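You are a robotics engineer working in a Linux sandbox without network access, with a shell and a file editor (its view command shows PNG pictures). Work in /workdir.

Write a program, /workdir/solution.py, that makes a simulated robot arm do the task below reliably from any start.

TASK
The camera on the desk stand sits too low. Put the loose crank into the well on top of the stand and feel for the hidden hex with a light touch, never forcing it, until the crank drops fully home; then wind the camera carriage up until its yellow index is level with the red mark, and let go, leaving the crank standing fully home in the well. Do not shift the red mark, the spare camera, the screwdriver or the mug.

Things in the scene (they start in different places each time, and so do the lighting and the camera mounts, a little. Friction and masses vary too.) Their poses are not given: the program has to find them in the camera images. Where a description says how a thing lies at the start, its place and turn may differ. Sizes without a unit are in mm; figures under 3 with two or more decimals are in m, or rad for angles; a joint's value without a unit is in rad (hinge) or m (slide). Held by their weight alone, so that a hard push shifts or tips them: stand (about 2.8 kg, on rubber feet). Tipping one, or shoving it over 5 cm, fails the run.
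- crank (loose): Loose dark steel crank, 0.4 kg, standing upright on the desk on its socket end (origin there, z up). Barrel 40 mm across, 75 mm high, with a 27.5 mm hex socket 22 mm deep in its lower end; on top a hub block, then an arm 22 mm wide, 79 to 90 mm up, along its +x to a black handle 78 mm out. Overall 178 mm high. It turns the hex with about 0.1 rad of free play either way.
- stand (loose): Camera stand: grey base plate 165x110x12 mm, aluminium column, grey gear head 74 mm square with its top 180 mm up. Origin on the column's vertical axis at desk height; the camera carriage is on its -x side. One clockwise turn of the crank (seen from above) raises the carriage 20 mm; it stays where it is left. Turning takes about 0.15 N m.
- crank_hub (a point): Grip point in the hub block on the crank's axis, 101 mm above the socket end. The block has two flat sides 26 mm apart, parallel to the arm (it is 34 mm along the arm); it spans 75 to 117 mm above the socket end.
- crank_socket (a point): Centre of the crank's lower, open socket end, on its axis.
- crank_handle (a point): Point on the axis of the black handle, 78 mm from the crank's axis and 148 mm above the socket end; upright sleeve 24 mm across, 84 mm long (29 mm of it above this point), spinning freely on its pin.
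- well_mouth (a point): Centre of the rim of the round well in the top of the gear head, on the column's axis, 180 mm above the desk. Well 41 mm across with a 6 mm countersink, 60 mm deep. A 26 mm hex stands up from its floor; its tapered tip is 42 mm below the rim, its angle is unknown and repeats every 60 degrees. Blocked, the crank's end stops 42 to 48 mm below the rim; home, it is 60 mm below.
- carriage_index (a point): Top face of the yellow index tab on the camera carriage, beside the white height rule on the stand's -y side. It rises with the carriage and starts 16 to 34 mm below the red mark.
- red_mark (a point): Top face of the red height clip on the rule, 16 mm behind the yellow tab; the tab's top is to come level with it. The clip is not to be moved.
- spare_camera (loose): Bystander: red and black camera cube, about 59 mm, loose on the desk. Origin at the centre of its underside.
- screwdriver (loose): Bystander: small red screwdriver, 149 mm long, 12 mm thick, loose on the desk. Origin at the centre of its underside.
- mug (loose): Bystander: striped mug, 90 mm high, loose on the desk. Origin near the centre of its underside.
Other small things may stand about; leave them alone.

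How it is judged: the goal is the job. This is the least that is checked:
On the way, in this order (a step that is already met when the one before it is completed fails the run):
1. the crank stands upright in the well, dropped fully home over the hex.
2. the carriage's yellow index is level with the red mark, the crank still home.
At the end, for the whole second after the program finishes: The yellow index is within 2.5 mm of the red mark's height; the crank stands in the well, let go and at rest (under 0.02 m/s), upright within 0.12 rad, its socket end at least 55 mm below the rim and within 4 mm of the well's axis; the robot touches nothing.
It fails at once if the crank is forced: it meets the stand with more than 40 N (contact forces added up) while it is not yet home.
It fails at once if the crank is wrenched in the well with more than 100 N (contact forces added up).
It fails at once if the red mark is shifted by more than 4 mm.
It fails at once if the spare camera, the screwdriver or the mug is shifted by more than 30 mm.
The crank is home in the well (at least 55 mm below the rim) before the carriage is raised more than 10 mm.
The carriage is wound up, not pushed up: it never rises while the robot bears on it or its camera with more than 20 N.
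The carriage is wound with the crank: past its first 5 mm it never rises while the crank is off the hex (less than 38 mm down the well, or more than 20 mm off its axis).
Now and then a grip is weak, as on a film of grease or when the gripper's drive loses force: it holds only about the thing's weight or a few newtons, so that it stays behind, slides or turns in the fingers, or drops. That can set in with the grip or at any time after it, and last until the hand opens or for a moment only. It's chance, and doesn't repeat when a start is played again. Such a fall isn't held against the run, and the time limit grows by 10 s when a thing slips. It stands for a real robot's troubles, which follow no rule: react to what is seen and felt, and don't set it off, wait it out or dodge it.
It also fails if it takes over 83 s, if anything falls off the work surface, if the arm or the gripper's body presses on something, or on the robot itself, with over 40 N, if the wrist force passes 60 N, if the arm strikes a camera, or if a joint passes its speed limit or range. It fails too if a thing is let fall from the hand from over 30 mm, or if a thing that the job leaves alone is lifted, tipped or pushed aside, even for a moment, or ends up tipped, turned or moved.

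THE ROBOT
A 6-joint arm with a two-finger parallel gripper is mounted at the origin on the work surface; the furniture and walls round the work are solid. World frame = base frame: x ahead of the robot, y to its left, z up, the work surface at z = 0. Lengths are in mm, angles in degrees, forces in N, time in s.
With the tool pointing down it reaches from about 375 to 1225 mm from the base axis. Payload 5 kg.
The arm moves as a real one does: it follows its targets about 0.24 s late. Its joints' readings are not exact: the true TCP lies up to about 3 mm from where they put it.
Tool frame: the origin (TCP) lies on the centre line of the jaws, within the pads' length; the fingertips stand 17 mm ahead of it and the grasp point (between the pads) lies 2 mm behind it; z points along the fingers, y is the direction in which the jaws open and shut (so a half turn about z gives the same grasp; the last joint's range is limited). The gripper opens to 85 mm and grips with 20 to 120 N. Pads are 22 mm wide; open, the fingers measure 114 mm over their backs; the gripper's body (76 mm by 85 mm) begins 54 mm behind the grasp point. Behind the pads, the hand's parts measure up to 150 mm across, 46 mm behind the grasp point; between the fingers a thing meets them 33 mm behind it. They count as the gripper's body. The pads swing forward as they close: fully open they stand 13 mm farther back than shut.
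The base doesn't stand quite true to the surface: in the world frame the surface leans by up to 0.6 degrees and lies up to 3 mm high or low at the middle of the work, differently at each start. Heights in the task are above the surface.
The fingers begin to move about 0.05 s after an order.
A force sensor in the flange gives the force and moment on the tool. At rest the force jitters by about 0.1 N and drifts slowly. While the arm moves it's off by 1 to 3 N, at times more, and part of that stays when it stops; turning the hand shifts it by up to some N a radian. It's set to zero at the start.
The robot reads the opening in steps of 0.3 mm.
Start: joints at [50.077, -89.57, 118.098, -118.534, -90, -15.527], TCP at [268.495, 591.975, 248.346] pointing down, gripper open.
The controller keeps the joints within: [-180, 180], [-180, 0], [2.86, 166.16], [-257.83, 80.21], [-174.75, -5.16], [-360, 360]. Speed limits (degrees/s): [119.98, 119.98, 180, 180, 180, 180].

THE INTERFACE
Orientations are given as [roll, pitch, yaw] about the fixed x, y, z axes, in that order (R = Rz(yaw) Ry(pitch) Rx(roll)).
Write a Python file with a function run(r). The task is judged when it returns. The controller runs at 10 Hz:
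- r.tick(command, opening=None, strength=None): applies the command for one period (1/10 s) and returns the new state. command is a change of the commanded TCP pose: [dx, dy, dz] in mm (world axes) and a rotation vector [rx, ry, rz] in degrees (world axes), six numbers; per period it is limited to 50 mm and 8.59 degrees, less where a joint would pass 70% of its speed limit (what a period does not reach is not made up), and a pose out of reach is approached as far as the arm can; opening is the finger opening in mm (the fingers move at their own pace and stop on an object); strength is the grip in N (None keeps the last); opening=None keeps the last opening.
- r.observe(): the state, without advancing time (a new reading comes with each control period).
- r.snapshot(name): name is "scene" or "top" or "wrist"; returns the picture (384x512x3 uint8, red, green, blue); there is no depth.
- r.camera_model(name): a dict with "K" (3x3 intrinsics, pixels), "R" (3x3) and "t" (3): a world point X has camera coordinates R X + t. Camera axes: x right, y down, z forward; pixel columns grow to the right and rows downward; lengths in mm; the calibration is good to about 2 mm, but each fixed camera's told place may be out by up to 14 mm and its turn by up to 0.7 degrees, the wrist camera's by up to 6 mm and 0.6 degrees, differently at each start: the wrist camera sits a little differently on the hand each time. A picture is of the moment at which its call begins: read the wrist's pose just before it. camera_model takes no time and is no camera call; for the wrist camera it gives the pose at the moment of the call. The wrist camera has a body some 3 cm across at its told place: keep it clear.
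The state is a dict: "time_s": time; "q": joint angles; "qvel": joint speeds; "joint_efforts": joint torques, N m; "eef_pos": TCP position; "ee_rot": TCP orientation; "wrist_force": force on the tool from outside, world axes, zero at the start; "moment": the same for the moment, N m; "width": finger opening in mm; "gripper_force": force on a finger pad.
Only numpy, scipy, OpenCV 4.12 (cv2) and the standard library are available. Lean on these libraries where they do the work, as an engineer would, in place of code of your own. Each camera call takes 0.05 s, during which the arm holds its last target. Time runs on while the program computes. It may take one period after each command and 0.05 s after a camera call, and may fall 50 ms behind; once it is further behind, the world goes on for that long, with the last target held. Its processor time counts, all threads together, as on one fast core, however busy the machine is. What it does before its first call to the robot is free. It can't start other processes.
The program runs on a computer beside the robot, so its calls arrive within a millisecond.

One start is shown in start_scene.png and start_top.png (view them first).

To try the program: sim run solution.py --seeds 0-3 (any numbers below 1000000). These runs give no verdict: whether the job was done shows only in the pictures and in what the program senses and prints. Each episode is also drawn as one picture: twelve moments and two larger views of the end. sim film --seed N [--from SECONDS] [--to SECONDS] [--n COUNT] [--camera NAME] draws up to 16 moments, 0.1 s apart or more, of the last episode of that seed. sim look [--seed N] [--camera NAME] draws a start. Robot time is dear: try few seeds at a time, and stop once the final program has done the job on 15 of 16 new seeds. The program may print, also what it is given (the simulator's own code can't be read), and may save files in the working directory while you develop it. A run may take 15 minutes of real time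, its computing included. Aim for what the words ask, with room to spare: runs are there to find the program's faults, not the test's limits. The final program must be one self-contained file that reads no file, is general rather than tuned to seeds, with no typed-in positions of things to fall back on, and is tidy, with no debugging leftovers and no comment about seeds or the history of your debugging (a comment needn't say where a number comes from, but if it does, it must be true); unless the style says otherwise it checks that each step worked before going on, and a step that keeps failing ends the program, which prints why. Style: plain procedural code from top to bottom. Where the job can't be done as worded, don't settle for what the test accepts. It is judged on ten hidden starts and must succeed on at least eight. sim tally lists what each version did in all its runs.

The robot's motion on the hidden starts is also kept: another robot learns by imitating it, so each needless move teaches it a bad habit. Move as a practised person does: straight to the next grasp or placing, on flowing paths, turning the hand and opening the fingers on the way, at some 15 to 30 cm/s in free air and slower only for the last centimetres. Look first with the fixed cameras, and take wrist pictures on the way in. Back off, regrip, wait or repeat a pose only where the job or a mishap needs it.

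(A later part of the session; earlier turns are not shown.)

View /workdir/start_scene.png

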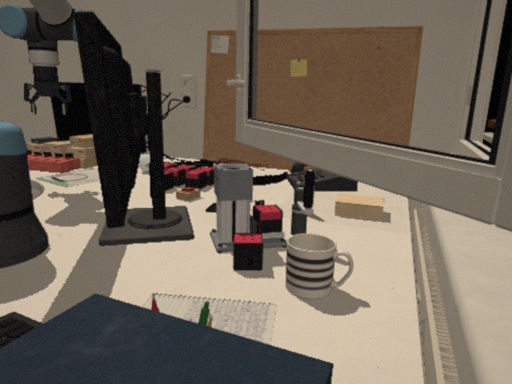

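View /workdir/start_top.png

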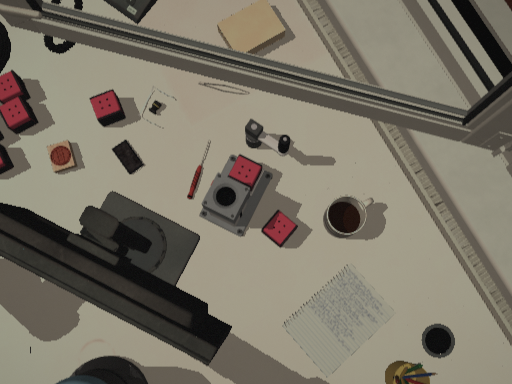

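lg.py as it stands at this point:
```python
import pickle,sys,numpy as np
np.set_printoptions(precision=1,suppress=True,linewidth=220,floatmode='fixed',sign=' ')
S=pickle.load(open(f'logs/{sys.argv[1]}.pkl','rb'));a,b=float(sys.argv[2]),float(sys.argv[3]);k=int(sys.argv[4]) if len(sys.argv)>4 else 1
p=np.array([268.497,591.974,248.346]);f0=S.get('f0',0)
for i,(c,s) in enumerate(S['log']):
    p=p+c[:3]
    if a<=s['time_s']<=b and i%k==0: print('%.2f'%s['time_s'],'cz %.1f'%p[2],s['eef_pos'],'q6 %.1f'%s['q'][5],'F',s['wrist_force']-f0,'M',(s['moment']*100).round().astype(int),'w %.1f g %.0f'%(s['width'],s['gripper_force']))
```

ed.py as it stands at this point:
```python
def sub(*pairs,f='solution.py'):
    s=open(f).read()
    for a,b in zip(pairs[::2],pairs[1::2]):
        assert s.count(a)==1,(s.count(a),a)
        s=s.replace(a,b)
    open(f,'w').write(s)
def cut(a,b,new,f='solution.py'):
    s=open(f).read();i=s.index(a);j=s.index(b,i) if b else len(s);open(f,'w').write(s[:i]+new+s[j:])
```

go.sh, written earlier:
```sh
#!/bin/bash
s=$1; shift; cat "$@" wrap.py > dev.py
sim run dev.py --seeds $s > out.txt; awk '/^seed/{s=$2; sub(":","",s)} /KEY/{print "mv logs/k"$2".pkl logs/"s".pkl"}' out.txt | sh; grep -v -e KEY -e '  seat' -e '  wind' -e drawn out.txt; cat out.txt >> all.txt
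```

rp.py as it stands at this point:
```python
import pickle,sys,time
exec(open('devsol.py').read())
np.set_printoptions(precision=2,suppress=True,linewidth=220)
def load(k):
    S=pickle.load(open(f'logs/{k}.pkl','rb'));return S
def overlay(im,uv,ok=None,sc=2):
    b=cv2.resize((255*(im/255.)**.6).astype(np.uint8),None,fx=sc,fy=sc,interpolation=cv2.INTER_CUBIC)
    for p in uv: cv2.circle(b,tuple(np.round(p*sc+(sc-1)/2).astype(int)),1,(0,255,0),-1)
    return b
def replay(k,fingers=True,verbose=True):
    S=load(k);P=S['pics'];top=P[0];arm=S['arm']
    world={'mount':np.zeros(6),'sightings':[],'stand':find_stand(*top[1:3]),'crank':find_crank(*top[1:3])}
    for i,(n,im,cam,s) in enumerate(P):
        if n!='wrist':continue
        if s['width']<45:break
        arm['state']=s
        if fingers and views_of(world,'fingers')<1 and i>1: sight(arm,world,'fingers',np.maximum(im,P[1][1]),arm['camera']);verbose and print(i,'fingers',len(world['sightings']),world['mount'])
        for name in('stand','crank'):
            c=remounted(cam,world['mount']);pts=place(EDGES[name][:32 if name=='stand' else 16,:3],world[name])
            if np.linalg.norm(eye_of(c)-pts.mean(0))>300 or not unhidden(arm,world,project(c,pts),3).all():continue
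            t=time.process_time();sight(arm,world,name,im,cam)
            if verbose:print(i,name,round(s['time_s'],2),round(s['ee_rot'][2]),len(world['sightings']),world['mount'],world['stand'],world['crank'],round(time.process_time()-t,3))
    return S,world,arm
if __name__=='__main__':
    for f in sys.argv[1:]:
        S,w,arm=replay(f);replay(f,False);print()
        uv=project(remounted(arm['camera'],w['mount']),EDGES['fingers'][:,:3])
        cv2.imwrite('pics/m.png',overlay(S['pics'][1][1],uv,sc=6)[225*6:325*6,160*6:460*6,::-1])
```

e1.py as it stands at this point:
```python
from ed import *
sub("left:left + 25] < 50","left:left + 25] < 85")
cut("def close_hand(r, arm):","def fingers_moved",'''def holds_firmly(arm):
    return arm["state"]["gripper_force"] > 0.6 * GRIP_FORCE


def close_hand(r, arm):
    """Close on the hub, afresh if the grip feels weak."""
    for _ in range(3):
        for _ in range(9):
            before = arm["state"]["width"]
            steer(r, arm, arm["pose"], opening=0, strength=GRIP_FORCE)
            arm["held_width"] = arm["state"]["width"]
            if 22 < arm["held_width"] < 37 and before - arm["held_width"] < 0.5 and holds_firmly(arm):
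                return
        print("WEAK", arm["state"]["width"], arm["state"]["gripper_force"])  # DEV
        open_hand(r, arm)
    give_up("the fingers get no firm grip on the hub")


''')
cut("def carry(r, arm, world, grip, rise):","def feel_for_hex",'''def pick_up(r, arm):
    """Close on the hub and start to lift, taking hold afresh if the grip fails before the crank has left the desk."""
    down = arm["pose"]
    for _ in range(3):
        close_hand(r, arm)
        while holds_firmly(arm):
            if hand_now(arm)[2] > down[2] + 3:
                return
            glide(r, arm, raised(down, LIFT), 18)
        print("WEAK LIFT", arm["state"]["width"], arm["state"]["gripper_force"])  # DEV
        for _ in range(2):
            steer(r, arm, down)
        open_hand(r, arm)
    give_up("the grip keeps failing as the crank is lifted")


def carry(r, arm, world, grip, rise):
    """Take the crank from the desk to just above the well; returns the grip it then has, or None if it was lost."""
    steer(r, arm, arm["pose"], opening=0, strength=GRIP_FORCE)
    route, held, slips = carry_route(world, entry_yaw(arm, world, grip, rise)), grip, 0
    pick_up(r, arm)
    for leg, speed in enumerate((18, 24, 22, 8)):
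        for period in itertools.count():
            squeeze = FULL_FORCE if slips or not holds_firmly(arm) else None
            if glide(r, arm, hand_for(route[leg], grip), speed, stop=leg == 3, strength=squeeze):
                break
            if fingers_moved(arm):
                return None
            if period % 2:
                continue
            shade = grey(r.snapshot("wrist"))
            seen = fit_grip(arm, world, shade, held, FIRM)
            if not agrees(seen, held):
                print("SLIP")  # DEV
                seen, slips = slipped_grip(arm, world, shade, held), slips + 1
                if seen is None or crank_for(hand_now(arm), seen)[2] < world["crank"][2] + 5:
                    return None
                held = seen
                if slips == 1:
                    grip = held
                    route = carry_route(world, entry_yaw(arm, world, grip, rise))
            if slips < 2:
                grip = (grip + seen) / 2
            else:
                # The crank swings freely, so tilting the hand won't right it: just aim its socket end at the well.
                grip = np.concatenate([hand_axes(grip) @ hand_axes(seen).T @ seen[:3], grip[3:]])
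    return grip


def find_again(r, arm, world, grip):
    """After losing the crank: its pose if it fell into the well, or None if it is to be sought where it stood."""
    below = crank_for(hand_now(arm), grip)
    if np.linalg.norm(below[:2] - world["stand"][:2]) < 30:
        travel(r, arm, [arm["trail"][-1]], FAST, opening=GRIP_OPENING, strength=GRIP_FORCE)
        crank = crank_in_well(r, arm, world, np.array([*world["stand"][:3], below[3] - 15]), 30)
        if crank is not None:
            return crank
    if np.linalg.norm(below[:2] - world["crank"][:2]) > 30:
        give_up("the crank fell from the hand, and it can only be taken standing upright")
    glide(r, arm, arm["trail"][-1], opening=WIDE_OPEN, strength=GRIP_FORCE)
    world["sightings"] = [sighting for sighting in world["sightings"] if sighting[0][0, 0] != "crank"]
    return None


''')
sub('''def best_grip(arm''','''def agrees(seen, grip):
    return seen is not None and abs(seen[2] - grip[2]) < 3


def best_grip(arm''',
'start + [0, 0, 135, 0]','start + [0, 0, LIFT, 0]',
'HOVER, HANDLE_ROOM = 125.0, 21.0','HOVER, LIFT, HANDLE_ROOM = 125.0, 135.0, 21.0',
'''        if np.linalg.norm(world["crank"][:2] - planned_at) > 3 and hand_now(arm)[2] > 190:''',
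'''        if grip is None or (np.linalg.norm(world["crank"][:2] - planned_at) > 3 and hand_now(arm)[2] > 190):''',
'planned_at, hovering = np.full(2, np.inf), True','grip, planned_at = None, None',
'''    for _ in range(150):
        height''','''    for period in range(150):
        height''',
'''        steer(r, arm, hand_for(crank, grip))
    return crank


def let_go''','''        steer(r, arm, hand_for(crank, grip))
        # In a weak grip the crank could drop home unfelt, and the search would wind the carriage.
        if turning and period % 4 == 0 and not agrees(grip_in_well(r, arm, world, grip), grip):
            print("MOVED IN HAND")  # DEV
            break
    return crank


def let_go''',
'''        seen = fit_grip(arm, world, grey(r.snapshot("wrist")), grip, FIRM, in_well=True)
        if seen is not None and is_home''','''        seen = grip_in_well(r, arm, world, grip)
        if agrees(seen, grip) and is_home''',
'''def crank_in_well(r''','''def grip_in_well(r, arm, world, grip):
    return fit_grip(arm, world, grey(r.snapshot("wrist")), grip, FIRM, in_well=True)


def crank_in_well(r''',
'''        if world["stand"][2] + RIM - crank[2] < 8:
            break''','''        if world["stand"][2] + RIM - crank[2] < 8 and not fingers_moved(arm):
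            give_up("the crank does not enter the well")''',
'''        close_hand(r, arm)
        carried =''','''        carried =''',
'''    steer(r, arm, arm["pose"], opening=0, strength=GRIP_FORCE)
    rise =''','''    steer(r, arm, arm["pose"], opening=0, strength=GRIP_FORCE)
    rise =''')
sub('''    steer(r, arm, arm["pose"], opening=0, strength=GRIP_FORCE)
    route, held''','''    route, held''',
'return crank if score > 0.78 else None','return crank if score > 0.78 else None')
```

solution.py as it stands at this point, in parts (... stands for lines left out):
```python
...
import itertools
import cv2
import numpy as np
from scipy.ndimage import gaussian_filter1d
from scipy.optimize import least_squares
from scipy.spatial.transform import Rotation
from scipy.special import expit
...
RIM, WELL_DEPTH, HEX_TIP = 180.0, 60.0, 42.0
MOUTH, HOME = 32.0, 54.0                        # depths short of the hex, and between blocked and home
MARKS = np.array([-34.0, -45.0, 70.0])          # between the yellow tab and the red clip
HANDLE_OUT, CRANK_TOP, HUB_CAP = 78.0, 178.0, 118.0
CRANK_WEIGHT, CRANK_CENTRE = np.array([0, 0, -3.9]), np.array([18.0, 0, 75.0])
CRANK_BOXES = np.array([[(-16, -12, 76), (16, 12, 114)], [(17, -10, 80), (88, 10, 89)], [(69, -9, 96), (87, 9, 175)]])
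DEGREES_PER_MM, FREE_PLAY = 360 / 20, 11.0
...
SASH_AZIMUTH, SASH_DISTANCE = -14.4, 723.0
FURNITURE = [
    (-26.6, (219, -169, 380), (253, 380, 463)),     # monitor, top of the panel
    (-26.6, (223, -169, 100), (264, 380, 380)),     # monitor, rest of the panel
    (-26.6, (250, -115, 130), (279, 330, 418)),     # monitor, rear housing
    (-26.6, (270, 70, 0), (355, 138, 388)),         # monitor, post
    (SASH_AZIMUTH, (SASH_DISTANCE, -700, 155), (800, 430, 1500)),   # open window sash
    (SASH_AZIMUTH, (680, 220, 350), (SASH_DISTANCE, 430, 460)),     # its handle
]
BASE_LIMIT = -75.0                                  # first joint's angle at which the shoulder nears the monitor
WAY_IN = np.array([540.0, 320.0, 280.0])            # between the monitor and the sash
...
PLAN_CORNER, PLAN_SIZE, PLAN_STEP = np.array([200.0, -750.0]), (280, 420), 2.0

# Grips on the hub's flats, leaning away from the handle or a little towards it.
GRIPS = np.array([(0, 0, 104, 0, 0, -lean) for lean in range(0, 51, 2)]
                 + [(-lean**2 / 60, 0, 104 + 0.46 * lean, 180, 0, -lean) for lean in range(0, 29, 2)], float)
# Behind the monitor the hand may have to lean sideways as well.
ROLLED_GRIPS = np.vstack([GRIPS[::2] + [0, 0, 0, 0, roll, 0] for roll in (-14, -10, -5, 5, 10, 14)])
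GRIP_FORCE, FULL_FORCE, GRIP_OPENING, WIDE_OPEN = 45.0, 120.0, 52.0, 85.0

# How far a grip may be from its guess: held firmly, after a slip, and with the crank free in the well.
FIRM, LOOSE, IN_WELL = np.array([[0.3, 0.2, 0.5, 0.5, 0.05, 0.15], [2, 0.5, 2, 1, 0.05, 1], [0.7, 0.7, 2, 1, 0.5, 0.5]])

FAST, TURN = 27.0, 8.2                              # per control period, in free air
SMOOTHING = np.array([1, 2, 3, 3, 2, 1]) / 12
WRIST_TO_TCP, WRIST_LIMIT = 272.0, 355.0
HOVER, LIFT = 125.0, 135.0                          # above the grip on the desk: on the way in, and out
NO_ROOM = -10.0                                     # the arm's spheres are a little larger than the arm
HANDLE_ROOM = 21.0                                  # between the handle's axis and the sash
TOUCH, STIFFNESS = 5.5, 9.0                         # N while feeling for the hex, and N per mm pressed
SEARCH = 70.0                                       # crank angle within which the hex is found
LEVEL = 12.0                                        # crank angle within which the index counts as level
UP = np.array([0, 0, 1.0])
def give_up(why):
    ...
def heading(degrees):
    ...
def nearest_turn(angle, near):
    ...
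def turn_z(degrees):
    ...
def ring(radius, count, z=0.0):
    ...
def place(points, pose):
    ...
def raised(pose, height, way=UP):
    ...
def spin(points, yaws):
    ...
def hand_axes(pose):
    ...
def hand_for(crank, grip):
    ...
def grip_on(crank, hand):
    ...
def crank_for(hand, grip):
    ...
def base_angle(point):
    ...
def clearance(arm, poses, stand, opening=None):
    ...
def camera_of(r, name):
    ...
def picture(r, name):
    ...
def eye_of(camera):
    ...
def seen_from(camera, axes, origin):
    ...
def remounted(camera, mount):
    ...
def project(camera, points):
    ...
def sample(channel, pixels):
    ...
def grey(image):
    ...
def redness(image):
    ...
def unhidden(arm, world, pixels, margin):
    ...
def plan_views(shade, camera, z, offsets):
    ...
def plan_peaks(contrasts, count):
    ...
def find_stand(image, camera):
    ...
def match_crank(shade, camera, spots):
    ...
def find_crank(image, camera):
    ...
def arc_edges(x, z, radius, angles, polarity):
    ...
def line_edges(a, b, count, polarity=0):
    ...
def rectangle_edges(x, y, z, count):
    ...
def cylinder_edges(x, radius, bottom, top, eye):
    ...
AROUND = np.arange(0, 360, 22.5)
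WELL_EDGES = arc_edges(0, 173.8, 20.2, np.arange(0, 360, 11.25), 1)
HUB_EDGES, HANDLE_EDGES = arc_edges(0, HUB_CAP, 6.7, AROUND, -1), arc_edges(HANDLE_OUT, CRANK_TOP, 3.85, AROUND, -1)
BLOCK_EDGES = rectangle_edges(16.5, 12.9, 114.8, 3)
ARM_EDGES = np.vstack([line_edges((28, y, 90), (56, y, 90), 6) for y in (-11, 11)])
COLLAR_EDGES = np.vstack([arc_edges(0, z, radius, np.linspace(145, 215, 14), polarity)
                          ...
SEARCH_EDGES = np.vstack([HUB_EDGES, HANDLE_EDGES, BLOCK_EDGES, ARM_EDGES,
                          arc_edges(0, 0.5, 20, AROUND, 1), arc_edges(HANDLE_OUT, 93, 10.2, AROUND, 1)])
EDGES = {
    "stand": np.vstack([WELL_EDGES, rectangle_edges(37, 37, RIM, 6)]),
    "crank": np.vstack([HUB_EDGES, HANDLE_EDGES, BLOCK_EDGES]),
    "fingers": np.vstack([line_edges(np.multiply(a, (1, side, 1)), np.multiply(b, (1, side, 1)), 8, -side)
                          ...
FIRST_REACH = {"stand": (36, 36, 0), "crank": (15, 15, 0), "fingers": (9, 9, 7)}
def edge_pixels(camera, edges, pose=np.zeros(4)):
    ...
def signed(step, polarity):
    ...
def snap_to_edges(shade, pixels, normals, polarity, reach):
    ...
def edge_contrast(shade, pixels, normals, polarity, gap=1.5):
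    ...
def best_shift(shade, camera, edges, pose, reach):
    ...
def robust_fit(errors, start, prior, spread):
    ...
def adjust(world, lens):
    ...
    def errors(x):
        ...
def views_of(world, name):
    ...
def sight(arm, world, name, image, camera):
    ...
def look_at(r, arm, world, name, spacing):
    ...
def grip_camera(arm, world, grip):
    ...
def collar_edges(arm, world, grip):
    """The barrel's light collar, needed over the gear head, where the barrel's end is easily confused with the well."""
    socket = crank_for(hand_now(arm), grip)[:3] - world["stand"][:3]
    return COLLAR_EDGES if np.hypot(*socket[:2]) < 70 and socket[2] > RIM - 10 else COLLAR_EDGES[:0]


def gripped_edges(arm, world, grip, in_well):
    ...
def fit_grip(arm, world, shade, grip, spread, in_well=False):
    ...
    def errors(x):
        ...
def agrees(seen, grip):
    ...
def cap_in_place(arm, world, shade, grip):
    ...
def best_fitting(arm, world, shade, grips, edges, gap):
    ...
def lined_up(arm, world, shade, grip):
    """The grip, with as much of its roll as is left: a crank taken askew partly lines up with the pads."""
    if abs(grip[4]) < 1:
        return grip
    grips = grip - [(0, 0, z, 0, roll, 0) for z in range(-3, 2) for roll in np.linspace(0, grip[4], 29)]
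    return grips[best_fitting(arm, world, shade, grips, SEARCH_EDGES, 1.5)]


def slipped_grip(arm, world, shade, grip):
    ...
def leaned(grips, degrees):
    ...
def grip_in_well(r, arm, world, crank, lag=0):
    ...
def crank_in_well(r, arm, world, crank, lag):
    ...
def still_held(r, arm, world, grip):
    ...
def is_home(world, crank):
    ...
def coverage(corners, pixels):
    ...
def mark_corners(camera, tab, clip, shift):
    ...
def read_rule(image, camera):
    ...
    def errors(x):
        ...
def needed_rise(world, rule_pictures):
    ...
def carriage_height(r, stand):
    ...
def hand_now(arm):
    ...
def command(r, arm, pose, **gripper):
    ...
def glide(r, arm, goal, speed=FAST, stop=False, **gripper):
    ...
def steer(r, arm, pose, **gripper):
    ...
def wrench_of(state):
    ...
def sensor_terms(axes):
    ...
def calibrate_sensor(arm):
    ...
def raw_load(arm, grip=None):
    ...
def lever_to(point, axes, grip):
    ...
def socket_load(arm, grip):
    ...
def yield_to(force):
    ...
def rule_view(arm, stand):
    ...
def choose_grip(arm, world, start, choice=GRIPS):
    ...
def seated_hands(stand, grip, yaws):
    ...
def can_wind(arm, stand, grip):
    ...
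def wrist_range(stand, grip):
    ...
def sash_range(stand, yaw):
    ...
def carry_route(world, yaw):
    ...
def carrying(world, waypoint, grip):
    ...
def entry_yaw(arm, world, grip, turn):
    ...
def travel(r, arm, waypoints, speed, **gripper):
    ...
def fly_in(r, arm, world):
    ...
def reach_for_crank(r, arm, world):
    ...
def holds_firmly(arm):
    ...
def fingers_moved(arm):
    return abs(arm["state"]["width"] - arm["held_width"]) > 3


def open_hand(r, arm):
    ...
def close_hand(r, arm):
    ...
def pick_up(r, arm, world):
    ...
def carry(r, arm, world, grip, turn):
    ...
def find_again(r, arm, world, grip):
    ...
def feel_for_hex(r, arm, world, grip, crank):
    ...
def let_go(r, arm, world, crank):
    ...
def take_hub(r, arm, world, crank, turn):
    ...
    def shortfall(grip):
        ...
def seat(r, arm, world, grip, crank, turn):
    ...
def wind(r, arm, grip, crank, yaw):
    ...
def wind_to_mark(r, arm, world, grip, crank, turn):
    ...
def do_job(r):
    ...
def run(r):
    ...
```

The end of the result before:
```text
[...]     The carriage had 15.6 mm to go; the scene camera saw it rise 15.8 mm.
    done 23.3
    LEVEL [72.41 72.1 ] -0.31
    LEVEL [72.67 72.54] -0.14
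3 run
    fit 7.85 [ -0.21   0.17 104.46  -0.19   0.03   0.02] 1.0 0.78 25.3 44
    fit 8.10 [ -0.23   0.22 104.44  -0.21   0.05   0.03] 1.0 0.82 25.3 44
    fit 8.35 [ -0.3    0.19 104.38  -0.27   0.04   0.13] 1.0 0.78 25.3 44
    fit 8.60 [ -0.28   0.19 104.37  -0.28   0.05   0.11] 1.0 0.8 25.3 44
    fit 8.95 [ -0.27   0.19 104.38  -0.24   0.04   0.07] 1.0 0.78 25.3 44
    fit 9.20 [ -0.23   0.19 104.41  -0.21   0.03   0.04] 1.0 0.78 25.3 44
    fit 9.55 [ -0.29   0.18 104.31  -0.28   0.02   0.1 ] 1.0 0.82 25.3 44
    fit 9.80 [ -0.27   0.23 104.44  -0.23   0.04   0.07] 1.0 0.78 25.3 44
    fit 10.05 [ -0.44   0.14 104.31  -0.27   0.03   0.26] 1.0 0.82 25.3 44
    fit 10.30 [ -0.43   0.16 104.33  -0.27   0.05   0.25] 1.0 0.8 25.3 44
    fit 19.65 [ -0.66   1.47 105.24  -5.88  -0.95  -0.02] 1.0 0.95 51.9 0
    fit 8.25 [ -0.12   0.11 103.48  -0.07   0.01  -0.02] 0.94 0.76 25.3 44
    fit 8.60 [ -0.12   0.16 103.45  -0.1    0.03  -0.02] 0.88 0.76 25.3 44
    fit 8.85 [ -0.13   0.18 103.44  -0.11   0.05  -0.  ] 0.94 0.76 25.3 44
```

```bash
cd /workdir && python lg.py 711 6.9 8.4; python lg.py 11 7.2 9.2; python - <<'E'
exec(open('rp.py').read().split("if __name__")[0])
S=load(711);arm,w=S['arm'],S['world']
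print([(i,p[0],round(p[3]['time_s'],2),p[3]['width']) for i,p in enumerate(S['pics'])][-14:])
E
```

```text
6.90 cz 113.6 [ 344.7 -293.5  115.5] q6 -145.3 F [-0.2  0.4  1.9] M [-100  -34    3] w 52.1 g 0
7.05 cz 113.6 [ 344.7 -293.6  114.1] q6 -145.4 F [-0.7  1.2  0.8] M [-102  -31    3] w 46.2 g 0
7.15 cz 113.6 [ 344.7 -293.6  113.8] q6 -145.4 F [-0.1  1.5  1.3] M [-100  -40    0] w 31.2 g 0
7.25 cz 113.6 [ 344.9 -293.7  113.8] q6 -145.4 F [ 0.3  3.6  8.5] M [ 37 -26  -6] w 26.8 g 42
7.35 cz 113.6 [ 344.9 -293.7  113.8] q6 -145.4 F [ 0.1  3.5  9.2] M [ 54 -21  -7] w 26.8 g 42
7.45 cz 115.1 [ 344.9 -293.7  113.8] q6 -145.4 F [ 0.1  3.3  8.4] M [ 39 -27  -7] w 26.8 g 42
7.55 cz 119.6 [ 344.8 -293.6  114.2] q6 -145.4 F [ 0.1  0.9 -2.0] M [-152  -56    2] w 26.6 g 42
7.65 cz 128.6 [ 344.6 -293.4  115.9] q6 -145.4 F [ 0.2  1.9 -4.0] M [-153  -52    2] w 26.6 g 42
7.75 cz 142.1 [ 344.6 -293.3  120.4] q6 -145.4 F [-0.1  1.1 -4.8] M [-164  -53    3] w 26.6 g 42
7.85 cz 158.6 [ 344.6 -293.4  128.6] q6 -145.4 F [-0.5  1.9 -4.1] M [-160  -53    6] w 26.6 g 42
7.95 cz 176.8 [ 344.7 -293.6  140.4] q6 -145.4 F [-1.3  1.3 -3.1] M [-167  -53    9] w 23.5 g 113
8.05 cz 193.8 [ 344.8 -293.7  155.2] q6 -145.4 F [-0.5  1.4 -3.5] M [-154  -53    1] w 29.4 g 2
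8.15 cz 209.3 [ 344.9 -294.0  171.6] q6 -145.4 F [ 0.5  1.4  0.4] M [-103  -30    2] w 44.4 g 0
8.25 cz 220.6 [ 344.9 -294.1  187.9] q6 -145.4 F [-0.0  1.9 -0.3] M [-100  -31    3] w 59.1 g 0
8.40 cz 226.3 [ 344.9 -294.1  208.2] q6 -145.4 F [-1.3  1.8  1.5] M [-97 -31   5] w 70.2 g 0
7.25 cz 114.0 [ 369.4 -259.3  114.3] q6 -169.5 F [ 0.5 -0.3  7.4] M [ 34  42  13] w 24.8 g 47
7.35 cz 115.5 [ 369.5 -259.3  114.3] q6 -169.5 F [ 0.7 -0.7  5.7] M [ 16  33  12] w 24.8 g 47
7.45 cz 120.0 [ 369.3 -259.1  114.6] q6 -169.5 F [ 1.9 -1.8 -5.5] M [-136  -42   -1] w 24.8 g 45
7.55 cz 129.0 [ 369.2 -258.9  116.3] q6 -169.5 F [ 1.6 -2.3 -5.8] M [-131  -39    0] w 24.8 g 45
7.65 cz 142.5 [ 369.2 -258.8  120.8] q6 -169.5 F [ 3.0 -1.3 -5.9] M [-136  -40   -2] w 24.8 g 45
7.75 cz 159.3 [ 369.2 -258.9  129.0] q6 -169.5 F [ 2.5 -2.7 -6.2] M [-135  -41    0] w 24.8 g 45
7.90 cz 178.0 [ 369.4 -259.2  146.4] q6 -169.5 F [ 1.2 -3.0 -5.8] M [-134  -41   -1] w 24.8 g 45
8.00 cz 197.5 [ 369.3 -259.1  158.9] q6 -169.5 F [ 2.1 -1.2 -5.7] M [-134  -40   -1] w 24.8 g 45
8.15 cz 216.0 [ 369.5 -259.4  181.4] q6 -169.5 F [ 4.2 -1.2 -6.3] M [-132  -40   -2] w 24.8 g 45
8.25 cz 233.8 [ 369.4 -259.3  195.6] q6 -169.5 F [ 1.9 -2.6 -6.4] M [-139  -41    0] w 24.8 g 44
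8.40 cz 251.1 [ 369.6 -259.4  218.3] q6 -169.5 F [ 2.6 -1.9 -5.8] M [-132  -38   -1] w 24.5 g 44
8.50 cz 269.7 [ 369.9 -259.2  231.8] q6 -169.6 F [ 2.7 -2.5 -7.9] M [-133  -36    1] w 24.5 g 44
8.60 cz 289.1 [ 371.1 -259.1  247.3] q6 -169.9 F [ 1.9 -3.7 -6.9] M [-141  -38    2] w 24.5 g 44
8.75 cz 306.4 [ 375.1 -258.8  272.1] q6 -170.5 F [ 1.2 -2.0 -5.6] M [-138  -42    2] w 22.2 g 119
8.85 cz 319.1 [ 379.4 -258.1  286.3] q6 -170.9 F [ 2.0 -2.5 -4.3] M [-137  -34    4] w 22.2 g 119
9.00 cz 325.0 [ 391.0 -256.4  306.2] q6 -170.8 F [ 3.3 -2.2 -4.9] M [-128  -42    2] w 22.2 g 119
9.10 cz 326.4 [ 401.1 -254.8  314.7] q6 -170.1 F [ 1.5 -4.0 -6.3] M [-123  -36    5] w 22.2 g 119
9.20 cz 325.1 [ 415.3 -252.6  320.3] q6 -168.5 F [ 3.0 -3.9 -3.5] M [-113  -38    1] w 22.2 g 119
[(5, 'wrist', 3.75, 85.39799999999998), (6, 'wrist', 3.9, 85.39799999999998), (7, 'wrist', 4.35, 85.39799999999998), (8, 'wrist', 4.5, 85.39799999999998), (9, 'wrist', 4.75, 85.39799999999998), (10, 'wrist', 5.2, 85.39799999999998), (11, 'wrist', 5.35, 85.13999999999999), (12, 'wrist', 5.6, 84.882), (13, 'wrist', 5.95, 84.882), (14, 'wrist', 6.9, 52.11599999999999), (15, 'wrist', 8.25, 59.081999999999994), (16, 'wrist', 8.6, 52.11599999999999), (17, 'wrist', 9.45, 84.882), (18, 'wrist', 10.3, 52.11599999999999)]
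```

```bash
cd /workdir && python - <<'E'
from ed import *
sub('''    return abs(arm["state"]["width"] - arm["held_width"]) > 3
''','''    """Whether the hub has left the fingers or forced them apart; a harder squeeze alone closes them a few mm."""
    return not HUB_GONE < arm["state"]["width"] < arm["held_width"] + 3
''',
'''GRIP_OPENING, WIDE_OPEN = 45.0, 120.0, 52.0, 85.0
''','''GRIP_OPENING, WIDE_OPEN, HUB_GONE = 45.0, 120.0, 52.0, 85.0, 18.0
''',
'''        print("WEAK", arm["state"]["width"], arm["state"]["gripper_force"])  # DEV
        open_hand(r, arm)
''','''        print("WEAK", arm["state"]["width"], arm["state"]["gripper_force"])  # DEV
        open_hand(r, arm)
        if arm["held_width"] < HUB_GONE:
            give_up("the crank's hub is not between the fingers")
''',f='devsol.py')
E
cat fault.py mode.py; ./go.sh 711 devsol.py post.py; grep fit out.txt
```

```text

import sys as _s
def _names():
    f=_s._getframe();o={}
    while f: o[f.f_code.co_name]=f.f_locals;f=f.f_back
    return o
class Fault:
    def __init__(s,r): s.r=r;s.n=None;s.done=False;s.fake=None
    def __getattr__(s,a): return getattr(s.r,a)
    def tick(s,c,opening=None,strength=None):
        N=_names();o=s.r.observe()
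        trig={'stay':'pick_up' in N and 'glide' in N,'drop':'carry' in N and N['carry'].get('leg')==3 and N['carry'].get('period',0)>=5,
          'slide':'feel_for_hex' in N and N['feel_for_hex'].get('turning',0)>0,'yaw':'wind' in N and N['wind']['pace']>8 and abs(N['wind']['left'])<250,
          'swing':'carry' in N and N['carry'].get('leg')==1 and N['carry'].get('period',0)>=2}.get(MODE)
        if s.n is None and trig: s.n=0;s.fake=(o['width'],o['gripper_force']);print('FAULT',MODE,o['time_s'])
        act=s.n is not None and not s.done
        if act:
            s.n+=1;w,n={'stay':(27.5,99),'drop':(33,3),'slide':(26.6,999),'yaw':(42,7),'swing':(SW,5)}[MODE]
            if opening is not None and opening>40: s.done=True;act=False
            elif s.n>n: s.done=True;opening=0
            else: opening=w
        o=s.r.tick(c,opening=opening,strength=strength)
        if act and MODE=='swing': print('  F',o['width'],o['gripper_force'])
        if act and MODE in('stay','slide'): o=dict(o,width=s.fake[0],gripper_force=s.fake[1])
        return o
_job0=do_job
def do_job(r):
    f=Fault(r)
    try:_job0(f)
    finally: r.arm,r.world=f.__dict__.get('arm'),f.__dict__.get('world')
if MODE=='jam': entry_yaw=lambda *a:205.0
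if MODE=='cross': GRIPS=GRIPS[GRIPS[:,3]%180!=0];GRIPS=np.vstack([[0,0,104,0,0,0],GRIPS]);_cg=choose_grip
if MODE=='cross':
    def choose_grip(*a):
        GRIPS[0,2]=-500
        try: return _cg(*a)
        finally: GRIPS[0,2]=104
if MODE=='tilt':
    _c=carry
    def carry(r,arm,*a):
        g=_c(r,arm,*a);c=crank_for(arm['pose'],g);h=g+[0,0,0,0,0,7];travel(r,arm,[hand_for(c,h)],8);return h
MODE='tilt';SW=0
seed 711: ran (14.8 s)
  peaks (forces smoothed over 0.04 s; joint_speed as a share of its limit): {'wrist_N': 40.72, 'joint_speed': 0.34}
  printed:
    grip [ -13.07    0.    116.88 -180.     14.    -28.  ] [0. 0. 1.] 2 [ 329.82 -281.86  116.88   82.     14.    -28.  ]
    grip [ -13.07    0.    116.88 -180.     14.    -28.  ] [0. 0. 1.] 2 [ 329.82 -281.86  116.88   82.     14.    -28.  ]
    grip [ -13.07    0.    116.88 -180.     14.    -28.  ] [0. 0. 1.] 13 [ 345.35 -291.3   116.88   82.     14.    -28.  ]
    [-4.14 -0.83  0.38  0.05 -0.15 -0.33] [ 463.64 -200.15   -3.37  147.39] [ 342.84 -306.76   -2.9   262.18] [3, 5, 1] [ -13.29    0.    116.46 -180.     14.    -28.  ]
    24.4 24.3 23.9 23.9 24.1 room 18 entry 320 318 262 False
    SLIP
    SLIP
    room -7 entry 308 329 262 False
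    NOT HOME
    Stopped: the crank does not enter the well, and is not to be seen in the hand
1 run
    fit 7.95 [ -13.46    0.56  119.9  -179.18    0.97  -28.  ] 0.88 0.74 23.5 113
    fit 7.95 [ -13.66    0.65  119.28 -179.39    0.    -23.53] 0.88 0.61 23.5 113
    fit 8.30 [ -13.49    0.57  119.92 -179.17    0.98  -28.05] 0.88 0.74 23.5 113
    fit 8.30 [ -11.76    0.62  125.06 -179.49   -0.    -46.95] 0.94 0.94 23.5 113
    fit 8.55 [ -11.77    0.65  124.97 -179.46   -0.    -46.95] 0.94 0.94 23.5 113
    fit 8.90 [ -11.66    0.65  125.05 -179.44   -0.    -46.95] 0.94 0.94 23.5 113
    fit 9.15 [ -11.68    0.6   124.9  -179.51   -0.    -46.95] 0.88 0.88 23.5 113
    fit 9.50 [ -11.64    0.63  124.85 -179.47   -0.    -46.95] 0.94 0.94 23.5 113
    fit 9.75 [ -11.65    0.63  124.84 -179.48   -0.    -46.95] 0.94 0.94 23.5 113
    fit 10.00 [ -11.65    0.63  124.84 -179.48   -0.    -46.95] 0.94 0.94 23.5 113
    fit 10.25 [ -11.64    0.63  124.84 -179.47   -0.    -46.95] 0.94 0.94 23.5 113
    fit 13.45 [ -13.21    0.88  117.7  -178.82    0.    -25.13] 0.88 0.48 23.5 115
```

```bash
cd /workdir && cat > z26.py <<'E'
from rp import *
S=load(711);arm,w=S['arm'],S['world'];ims=[];n=0
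held=np.array([-13.29,0,116.46,-180,14,-28])
for nm,im,cam,s in S['pics']:
    if nm!='wrist' or s['width']>40 or n>3: continue
    arm['state']=s;n+=1;sh=grey(im)
    g1=lined_up(arm,w,sh,held)
    G=np.array([held+[x,y,z,0,-ro,0] for x in(-1,0,1) for y in np.arange(-2,2.1,.5) for z in range(-2,5) for ro in np.arange(0,14.1,1)])
    g2=G[best_fitting(arm,w,sh,G,SEARCH_EDGES,1.5)];print(g1,g2);fit_grip(arm,w,sh,g2,FIRM)
    if n in(1,4):
      for g in(g1,g2):
        c=grip_camera(arm,w,g);uv=project(c,SEARCH_EDGES[:,:3]);ims.append(overlay(im,uv[unhidden(arm,w,uv,0)],sc=5)[200*5:340*5,230*5:380*5])
cv2.imwrite('pics/m.png',np.vstack([np.hstack(ims[:2]),np.hstack(ims[2:])])[:,:,::-1])
E
python z26.py
```

View /workdir/pics/m.png

```text
[ -13.29    0.    119.46 -180.      1.    -28.  ] [ -13.29    0.5   118.46 -180.     11.    -28.  ]
fit 7.95 [ -13.35    1.04  118.36 -179.21   10.7   -27.99] 0.88 0.88 23.5 113
[ -13.29    0.    119.46 -180.      1.    -28.  ] [ -13.29    1.5   119.46 -180.     12.    -28.  ]
fit 8.30 [ -13.48    1.45  119.32 -180.09   12.66  -28.01] 0.88 0.88 23.5 113
[ -13.29    0.    119.46 -180.      1.5   -28.  ] [ -13.29    1.    118.46 -180.     11.    -28.  ]
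fit 8.55 [ -13.4     1.21  118.44 -179.69   11.2   -28.  ] 0.88 0.88 23.5 113
[ -13.29    0.    119.46 -180.      1.5   -28.  ] [ -13.29    1.    119.46 -180.      9.    -28.  ]
fit 8.90 [ -13.42    1.2   119.52 -179.71    8.66  -28.  ] 0.81 0.81 23.5 113
```

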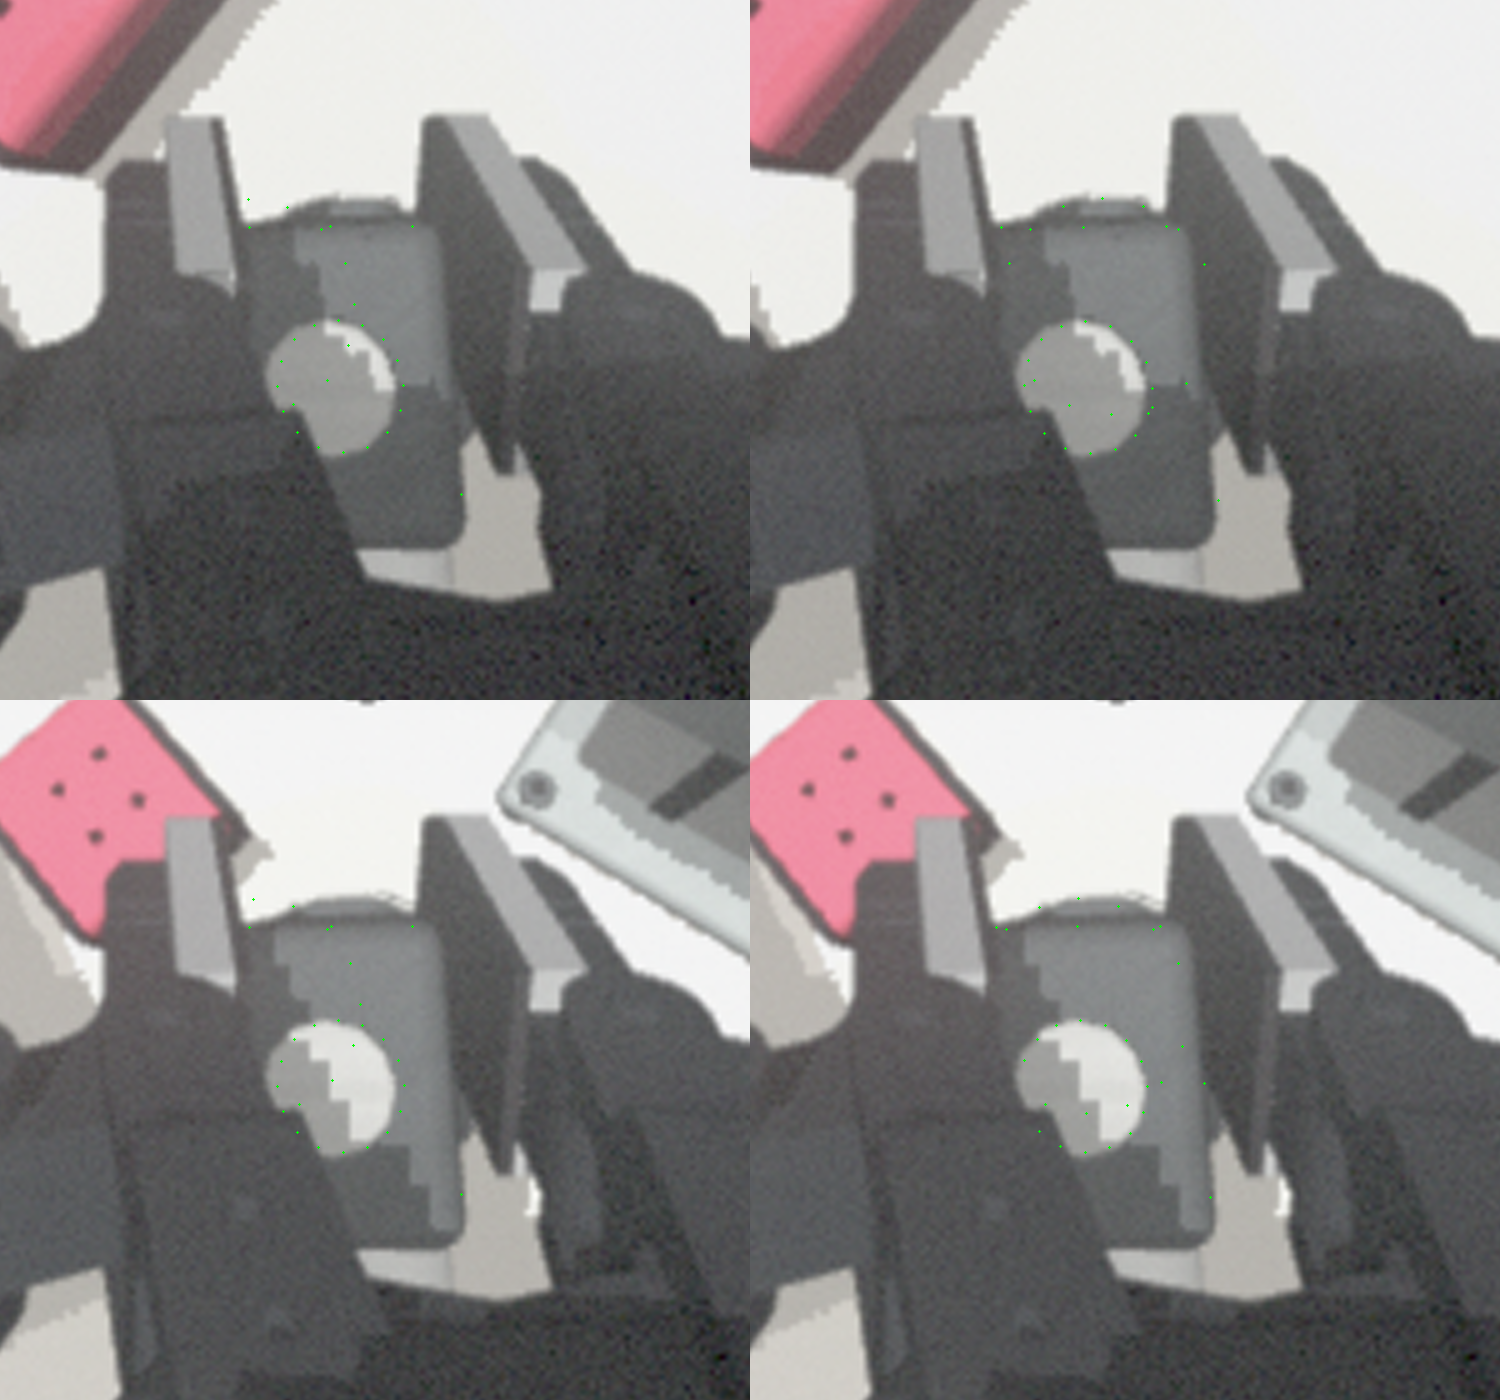

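```bash
cd /workdir && python - <<'E'
from ed import *
sub('''    """The barrel's light collar, needed over the gear head, where the barrel's end is easily confused with the well."""
    socket = crank_for(hand_now(arm), grip)[:3] - world["stand"][:3]
    return COLLAR_EDGES if np.hypot(*socket[:2]) < 70 and socket[2] > RIM - 10 else COLLAR_EDGES[:0]
''','''    """The barrel's light collar, needed to tell the roll, and where the barrel's end is confused with the well."""
    socket = crank_for(hand_now(arm), grip)[:3] - world["stand"][:3]
    needed = abs(grip[4]) > 1 or (np.hypot(*socket[:2]) < 70 and socket[2] > RIM - 10)
    return COLLAR_EDGES if needed else COLLAR_EDGES[:0]
''','''    grips = grip - [(0, 0, z, 0, roll, 0) for z in range(-3, 2) for roll in np.linspace(0, grip[4], 29)]
    return grips[best_fitting(arm, world, shade, grips, SEARCH_EDGES, 1.5)]
''','''    grips = grip - [(0, y, z, 0, roll, 0) for y in (-1, 0, 1) for z in range(-3, 2)
                    for roll in np.linspace(0, grip[4], 21)]
    edges = np.vstack([gripped_edges(arm, world, grip, False), BLOCK_EDGES])
    return grips[best_fitting(arm, world, shade, grips, edges, 1.5)]
''',f='devsol.py')
E
cat > z26.py <<'E'
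from rp import *
ims=[]
for k,held in((711,[-13.29,0,116.46,-180,14,-28]),(601,[0,0,104,180,-10,0]),(602,[0,0,103.6,0,10,0]),(603,[0,0,104,0,14,-18])):
  S=load(k);arm,w=S['arm'],S['world'];n=0;held=np.array(held,float);print(k)
  for nm,im,cam,s in S['pics']:
    if nm!='wrist' or s['width']>40 or n>8: continue
    arm['state']=s;n+=1;sh=grey(im);t=time.process_time()
    g1=lined_up(arm,w,sh,held);print(g1,end=' ');g=fit_grip(arm,w,sh,g1,FIRM)
    if g is None: print('   NONE')
    elif n==1: held=g;print('   t',time.process_time()-t)
    if n in(1,4,6,8) and k==711:
        g=g1 if g is None else g
        ims.append(overlay(im,project(grip_camera(arm,w,g),gripped_edges(arm,w,g,False)[:,:3]),sc=7)[220*7:310*7,260*7:350*7])
cv2.imwrite('pics/m.png',np.vstack([np.hstack(ims[:2]),np.hstack(ims[2:])])[:,:,::-1])
E
python z26.py
```

View /workdir/pics/m.png

```text
711
[ -13.29    1.    119.46 -180.      6.3   -28.  ] fit 7.95 [ -13.38    1.15  119.36 -179.79    8.34  -27.95] 0.88 0.56 23.5 113
   NONE
[ -13.29    1.    119.46 -180.      6.3   -28.  ] fit 8.30 [ -13.36    1.16  119.25 -179.77    8.33  -27.87] 0.88 0.49 23.5 113
   NONE
[ -13.29    1.    119.46 -180.      6.3   -28.  ] fit 8.55 [ -13.5     1.16  119.35 -179.77    7.94  -27.96] 0.88 0.55 23.5 113
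   NONE
[ -13.29    1.    119.46 -180.      6.3   -28.  ] fit 8.90 [ -13.39    1.19  119.46 -179.73    8.29  -27.95] 0.81 0.54 23.5 113
   NONE
[ -13.29    1.    119.46 -180.      6.3   -28.  ] fit 9.15 [ -13.29    1.16  119.34 -179.76    9.69  -27.9 ] 0.81 0.54 23.5 113
   NONE
[ -13.29    1.    116.46 -180.     11.2   -28.  ] fit 9.50 [ -13.03    1.15  116.58 -179.77   12.68  -27.94] 0.88 0.79 23.5 113
[ -13.29    1.    116.46 -180.     11.2   -28.  ] fit 9.75 [ -13.06    1.15  116.65 -179.77   12.6   -28.01] 0.88 0.86 23.5 113
[ -13.29    1.    117.46 -180.     11.2   -28.  ] fit 10.00 [ -13.11    1.18  117.41 -179.74   12.65  -27.93] 0.88 0.81 23.5 113
[ -13.29    1.    117.46 -180.     13.3   -28.  ] fit 10.25 [ -13.12    1.19  117.45 -179.72   12.68  -27.96] 0.88 0.79 23.5 113
601
[  0.    0.  107.  180.   -2.5   0. ] fit 8.65 [  0.25   0.01 106.72 181.13  -2.27   0.06] 0.88 0.94 24.0 121
   t 0.017031290000000032
[  0.25   0.01 105.72 181.13  -2.27   0.06] fit 9.00 [  0.56   0.11 105.91 181.16  -2.23  -0.02] 1.0 0.97 24.0 121
[  0.25   0.01 106.72 181.13  -2.27   0.06] fit 9.25 [  0.36   0.06 106.49 181.51  -2.26   0.02] 1.0 0.97 24.0 121
[  0.25   0.01 106.72 181.13  -1.93   0.06] fit 9.50 [  0.4    0.07 106.33 181.64  -2.18   0.06] 0.94 0.95 24.0 121
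[  0.25   0.01 105.72 181.13  -2.27   0.06] fit 9.85 [  0.56   0.12 105.85 181.58  -2.16   0.04] 1.0 0.95 24.0 121
[  0.25   0.01 105.72 181.13  -2.27   0.06] fit 10.10 [  0.53   0.1  105.92 181.51  -2.26  -0.  ] 1.0 0.97 24.0 121
[  0.25   0.01 105.72 181.13  -2.27   0.06] fit 10.45 [  0.54   0.14 105.87 181.15  -2.27  -0.  ] 1.0 0.97 24.0 121
[  0.25   0.01 105.72 181.13  -2.27   0.06] fit 10.70 [  0.58   0.11 105.77 180.35  -2.27  -0.02] 1.0 0.95 24.0 121
[  0.25   0.01 105.72 181.13  -2.27   0.06] fit 10.95 [  0.58   0.12 105.82 181.14  -2.3   -0.01] 1.0 1.0 24.0 121
602
[  0.    0.  104.6   0.    7.    0. ] fit 8.25 [  0.17   0.38 104.72   0.15   7.24  -0.31] 1.0 0.98 25.3 118
   t 0.01680733999999995
[  0.17   0.38 104.72   0.15   7.24  -0.31] fit 8.60 [  0.28   0.41 104.79   0.13   7.23  -0.42] 1.0 0.98 25.3 118
[  0.17   0.38 104.72   0.15   7.24  -0.31] fit 8.85 [  0.29   0.42 104.81   0.11   7.21  -0.43] 1.0 0.98 25.3 118
[  0.17   0.38 104.72   0.15   7.24  -0.31] fit 9.10 [  0.28   0.43 104.83   0.17   7.29  -0.44] 1.0 1.0 25.3 118
[  0.17   0.38 104.72   0.15   7.24  -0.31] fit 9.35 [  0.3    0.42 104.84   0.17   7.28  -0.46] 1.0 0.98 25.3 118
[  0.17   0.38 104.72   0.15   7.24  -0.31] fit 9.60 [  0.26   0.43 104.84   0.15   7.28  -0.43] 1.0 0.96 25.3 118
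[  0.17   0.38 104.72   0.15   7.24  -0.31] fit 9.85 [  0.25   0.41 104.81   0.09   7.2   -0.42] 1.0 0.91 25.3 118
[  0.17   0.38 104.72   0.15   7.24  -0.31] fit 10.10 [  0.29   0.43 104.82   0.11   7.24  -0.46] 1.0 0.98 25.3 118
[  0.17   0.38 104.72   0.15   7.24  -0.31] fit 10.45 [  0.29   0.43 104.82   0.07   7.2   -0.46] 1.0 0.98 25.3 118
603
[  0.   1. 105.   0.   7. -18.] fit 8.05 [ -1.35   0.43 107.03   0.09   6.44 -18.24] 1.0 1.0 24.5 119
   t 0.016751800000000205
[ -1.35   0.43 107.03   0.09   6.44 -18.24] fit 8.40 [ -1.42   0.32 107.25   0.05   6.25 -18.44] 1.0 0.98 24.5 119
[ -1.35   0.43 107.03   0.09   6.44 -18.24] fit 8.65 [ -1.41   0.34 107.24   0.01   6.23 -18.47] 1.0 0.98 24.5 119
[ -1.35   0.43 107.03   0.09   6.44 -18.24] fit 8.90 [ -1.44   0.32 107.21   0.01   6.23 -18.49] 1.0 0.98 24.5 119
[ -1.35   0.43 107.03   0.09   6.44 -18.24] fit 9.25 [ -1.45   0.33 107.21  -0.02   6.24 -18.49] 1.0 0.98 24.5 120
[ -1.35   0.43 107.03   0.09   6.44 -18.24] fit 9.50 [ -1.46   0.3  107.21  -0.08   6.17 -18.49] 1.0 0.98 24.5 120
[ -1.35   0.43 107.03   0.09   6.44 -18.24] fit 9.85 [ -1.45   0.32 107.19   0.     6.27 -18.5 ] 1.0 0.93 24.5 119
[ -1.35   0.43 107.03   0.09   6.44 -18.24] fit 10.10 [ -1.45   0.29 107.2   -0.03   6.19 -18.45] 1.0 0.88 24.5 119
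[ -1.35  -0.57 107.03   0.09   5.48 -18.24] fit 10.35 [ -1.46   0.13 107.19   0.07   6.19 -18.39] 1.0 0.81 24.5 119
```

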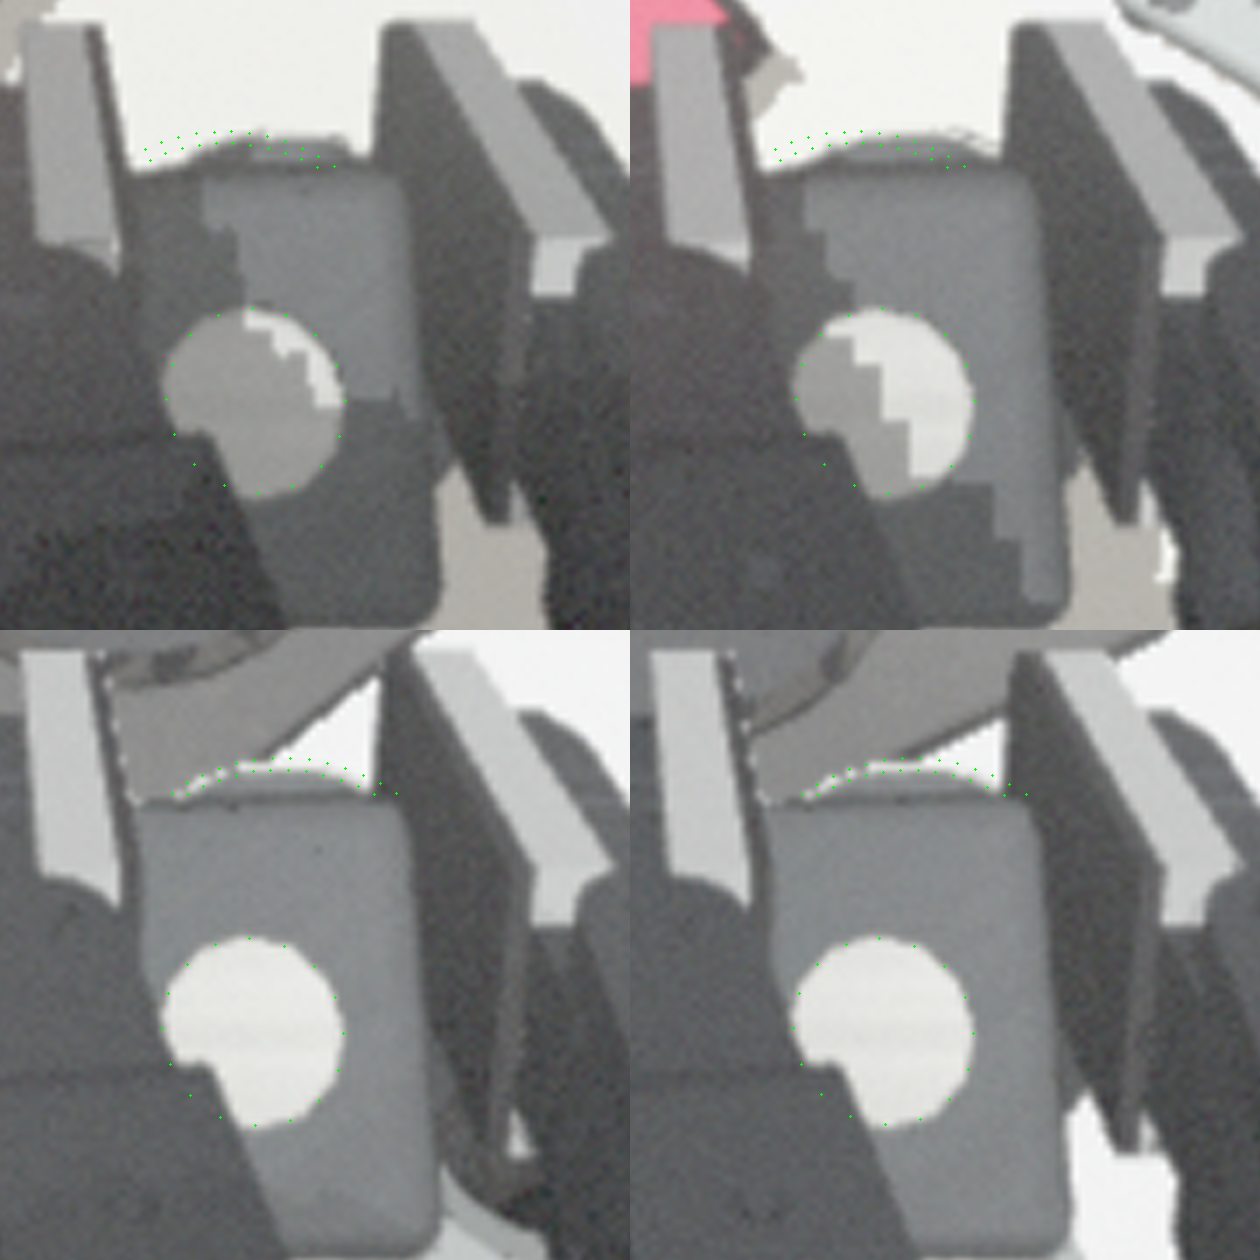

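```bash
cd /workdir && cat > z27.py <<'E'
from rp import *
import io,contextlib,rp
arm=load(104)['arm'];R=np.load('R.npy')
def pl(x):
    w={'stand':x[:4],'crank':x[4:]};s=np.r_[w['stand'][:3]+[-15,20,245],60,0,0]
    with contextlib.redirect_stdout(io.StringIO()): return choose_grip(arm,w,s)
w=load(711)['world'];x711=np.r_[w['stand'],w['crank']];R=np.vstack([R,x711])
rng=np.random.default_rng(0);X=[]
while len(X)<700:
    x=R[rng.integers(len(R))].copy();x[4:6]+=rng.normal(0,12,2);x[7]=rng.uniform(0,360)
    if np.hypot(*(x[4:6]-x[:2]))<105 or SASH_DISTANCE-heading(SASH_AZIMUTH)@(x[4:7]+78*heading(x[7]))<15: continue
    X.append(x)
A=ROLLED_GRIPS.copy()
for n,G in dict(all=A,z113=A[A[:,2]<113],z110=A[A[:,2]<110],z105=A[A[:,2]<105],none=GRIPS[:1]).items():
    rp.ROLLED_GRIPS=G;o=[pl(x) for x in X];r=np.array([a[2] for a in o]);g=np.array([a[0] for a in o])
    print(n,[(t,float((r<t).mean().round(3))) for t in(0,-5,-10)],'rolled',(g[:,4]!=0).mean().round(3),'high',((g[:,4]!=0)&(g[:,2]>110)).mean().round(3),pl(x711))
E
python z27.py
```

```text
all [(0, 0.039), (-5, 0.029), (-10, 0.014)] rolled 0.129 high 0.059 (array([ -13.07,    0.  ,  116.88, -180.  ,   14.  ,  -28.  ]), array([0., 0., 1.]), np.float64(13.028144469958846))
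z113 [(0, 0.06), (-5, 0.047), (-10, 0.026)] rolled 0.113 high 0.039 (array([  -4.27,    0.  ,  111.36, -180.  ,   14.  ,  -16.  ]), array([0., 0., 1.]), np.float64(-3.101660246419492))
z110 [(0, 0.063), (-5, 0.051), (-10, 0.031)] rolled 0.107 high 0.0 (array([  -2.4 ,    0.  ,  109.52, -180.  ,   14.  ,  -12.  ]), array([0., 0., 1.]), np.float64(-9.379197395293154))
z105 [(0, 0.073), (-5, 0.061), (-10, 0.041)] rolled 0.093 high 0.0 (array([ -13.07,    0.  ,  116.88, -180.  ,    0.  ,  -28.  ]), array([0., 0., 1.]), np.float64(-14.54078337587229))
none [(0, 0.131), (-5, 0.103), (-10, 0.079)] rolled 0.0 high 0.0 (array([ -13.07,    0.  ,  116.88, -180.  ,    0.  ,  -28.  ]), array([0., 0., 1.]), np.float64(-14.54078337587229))
```

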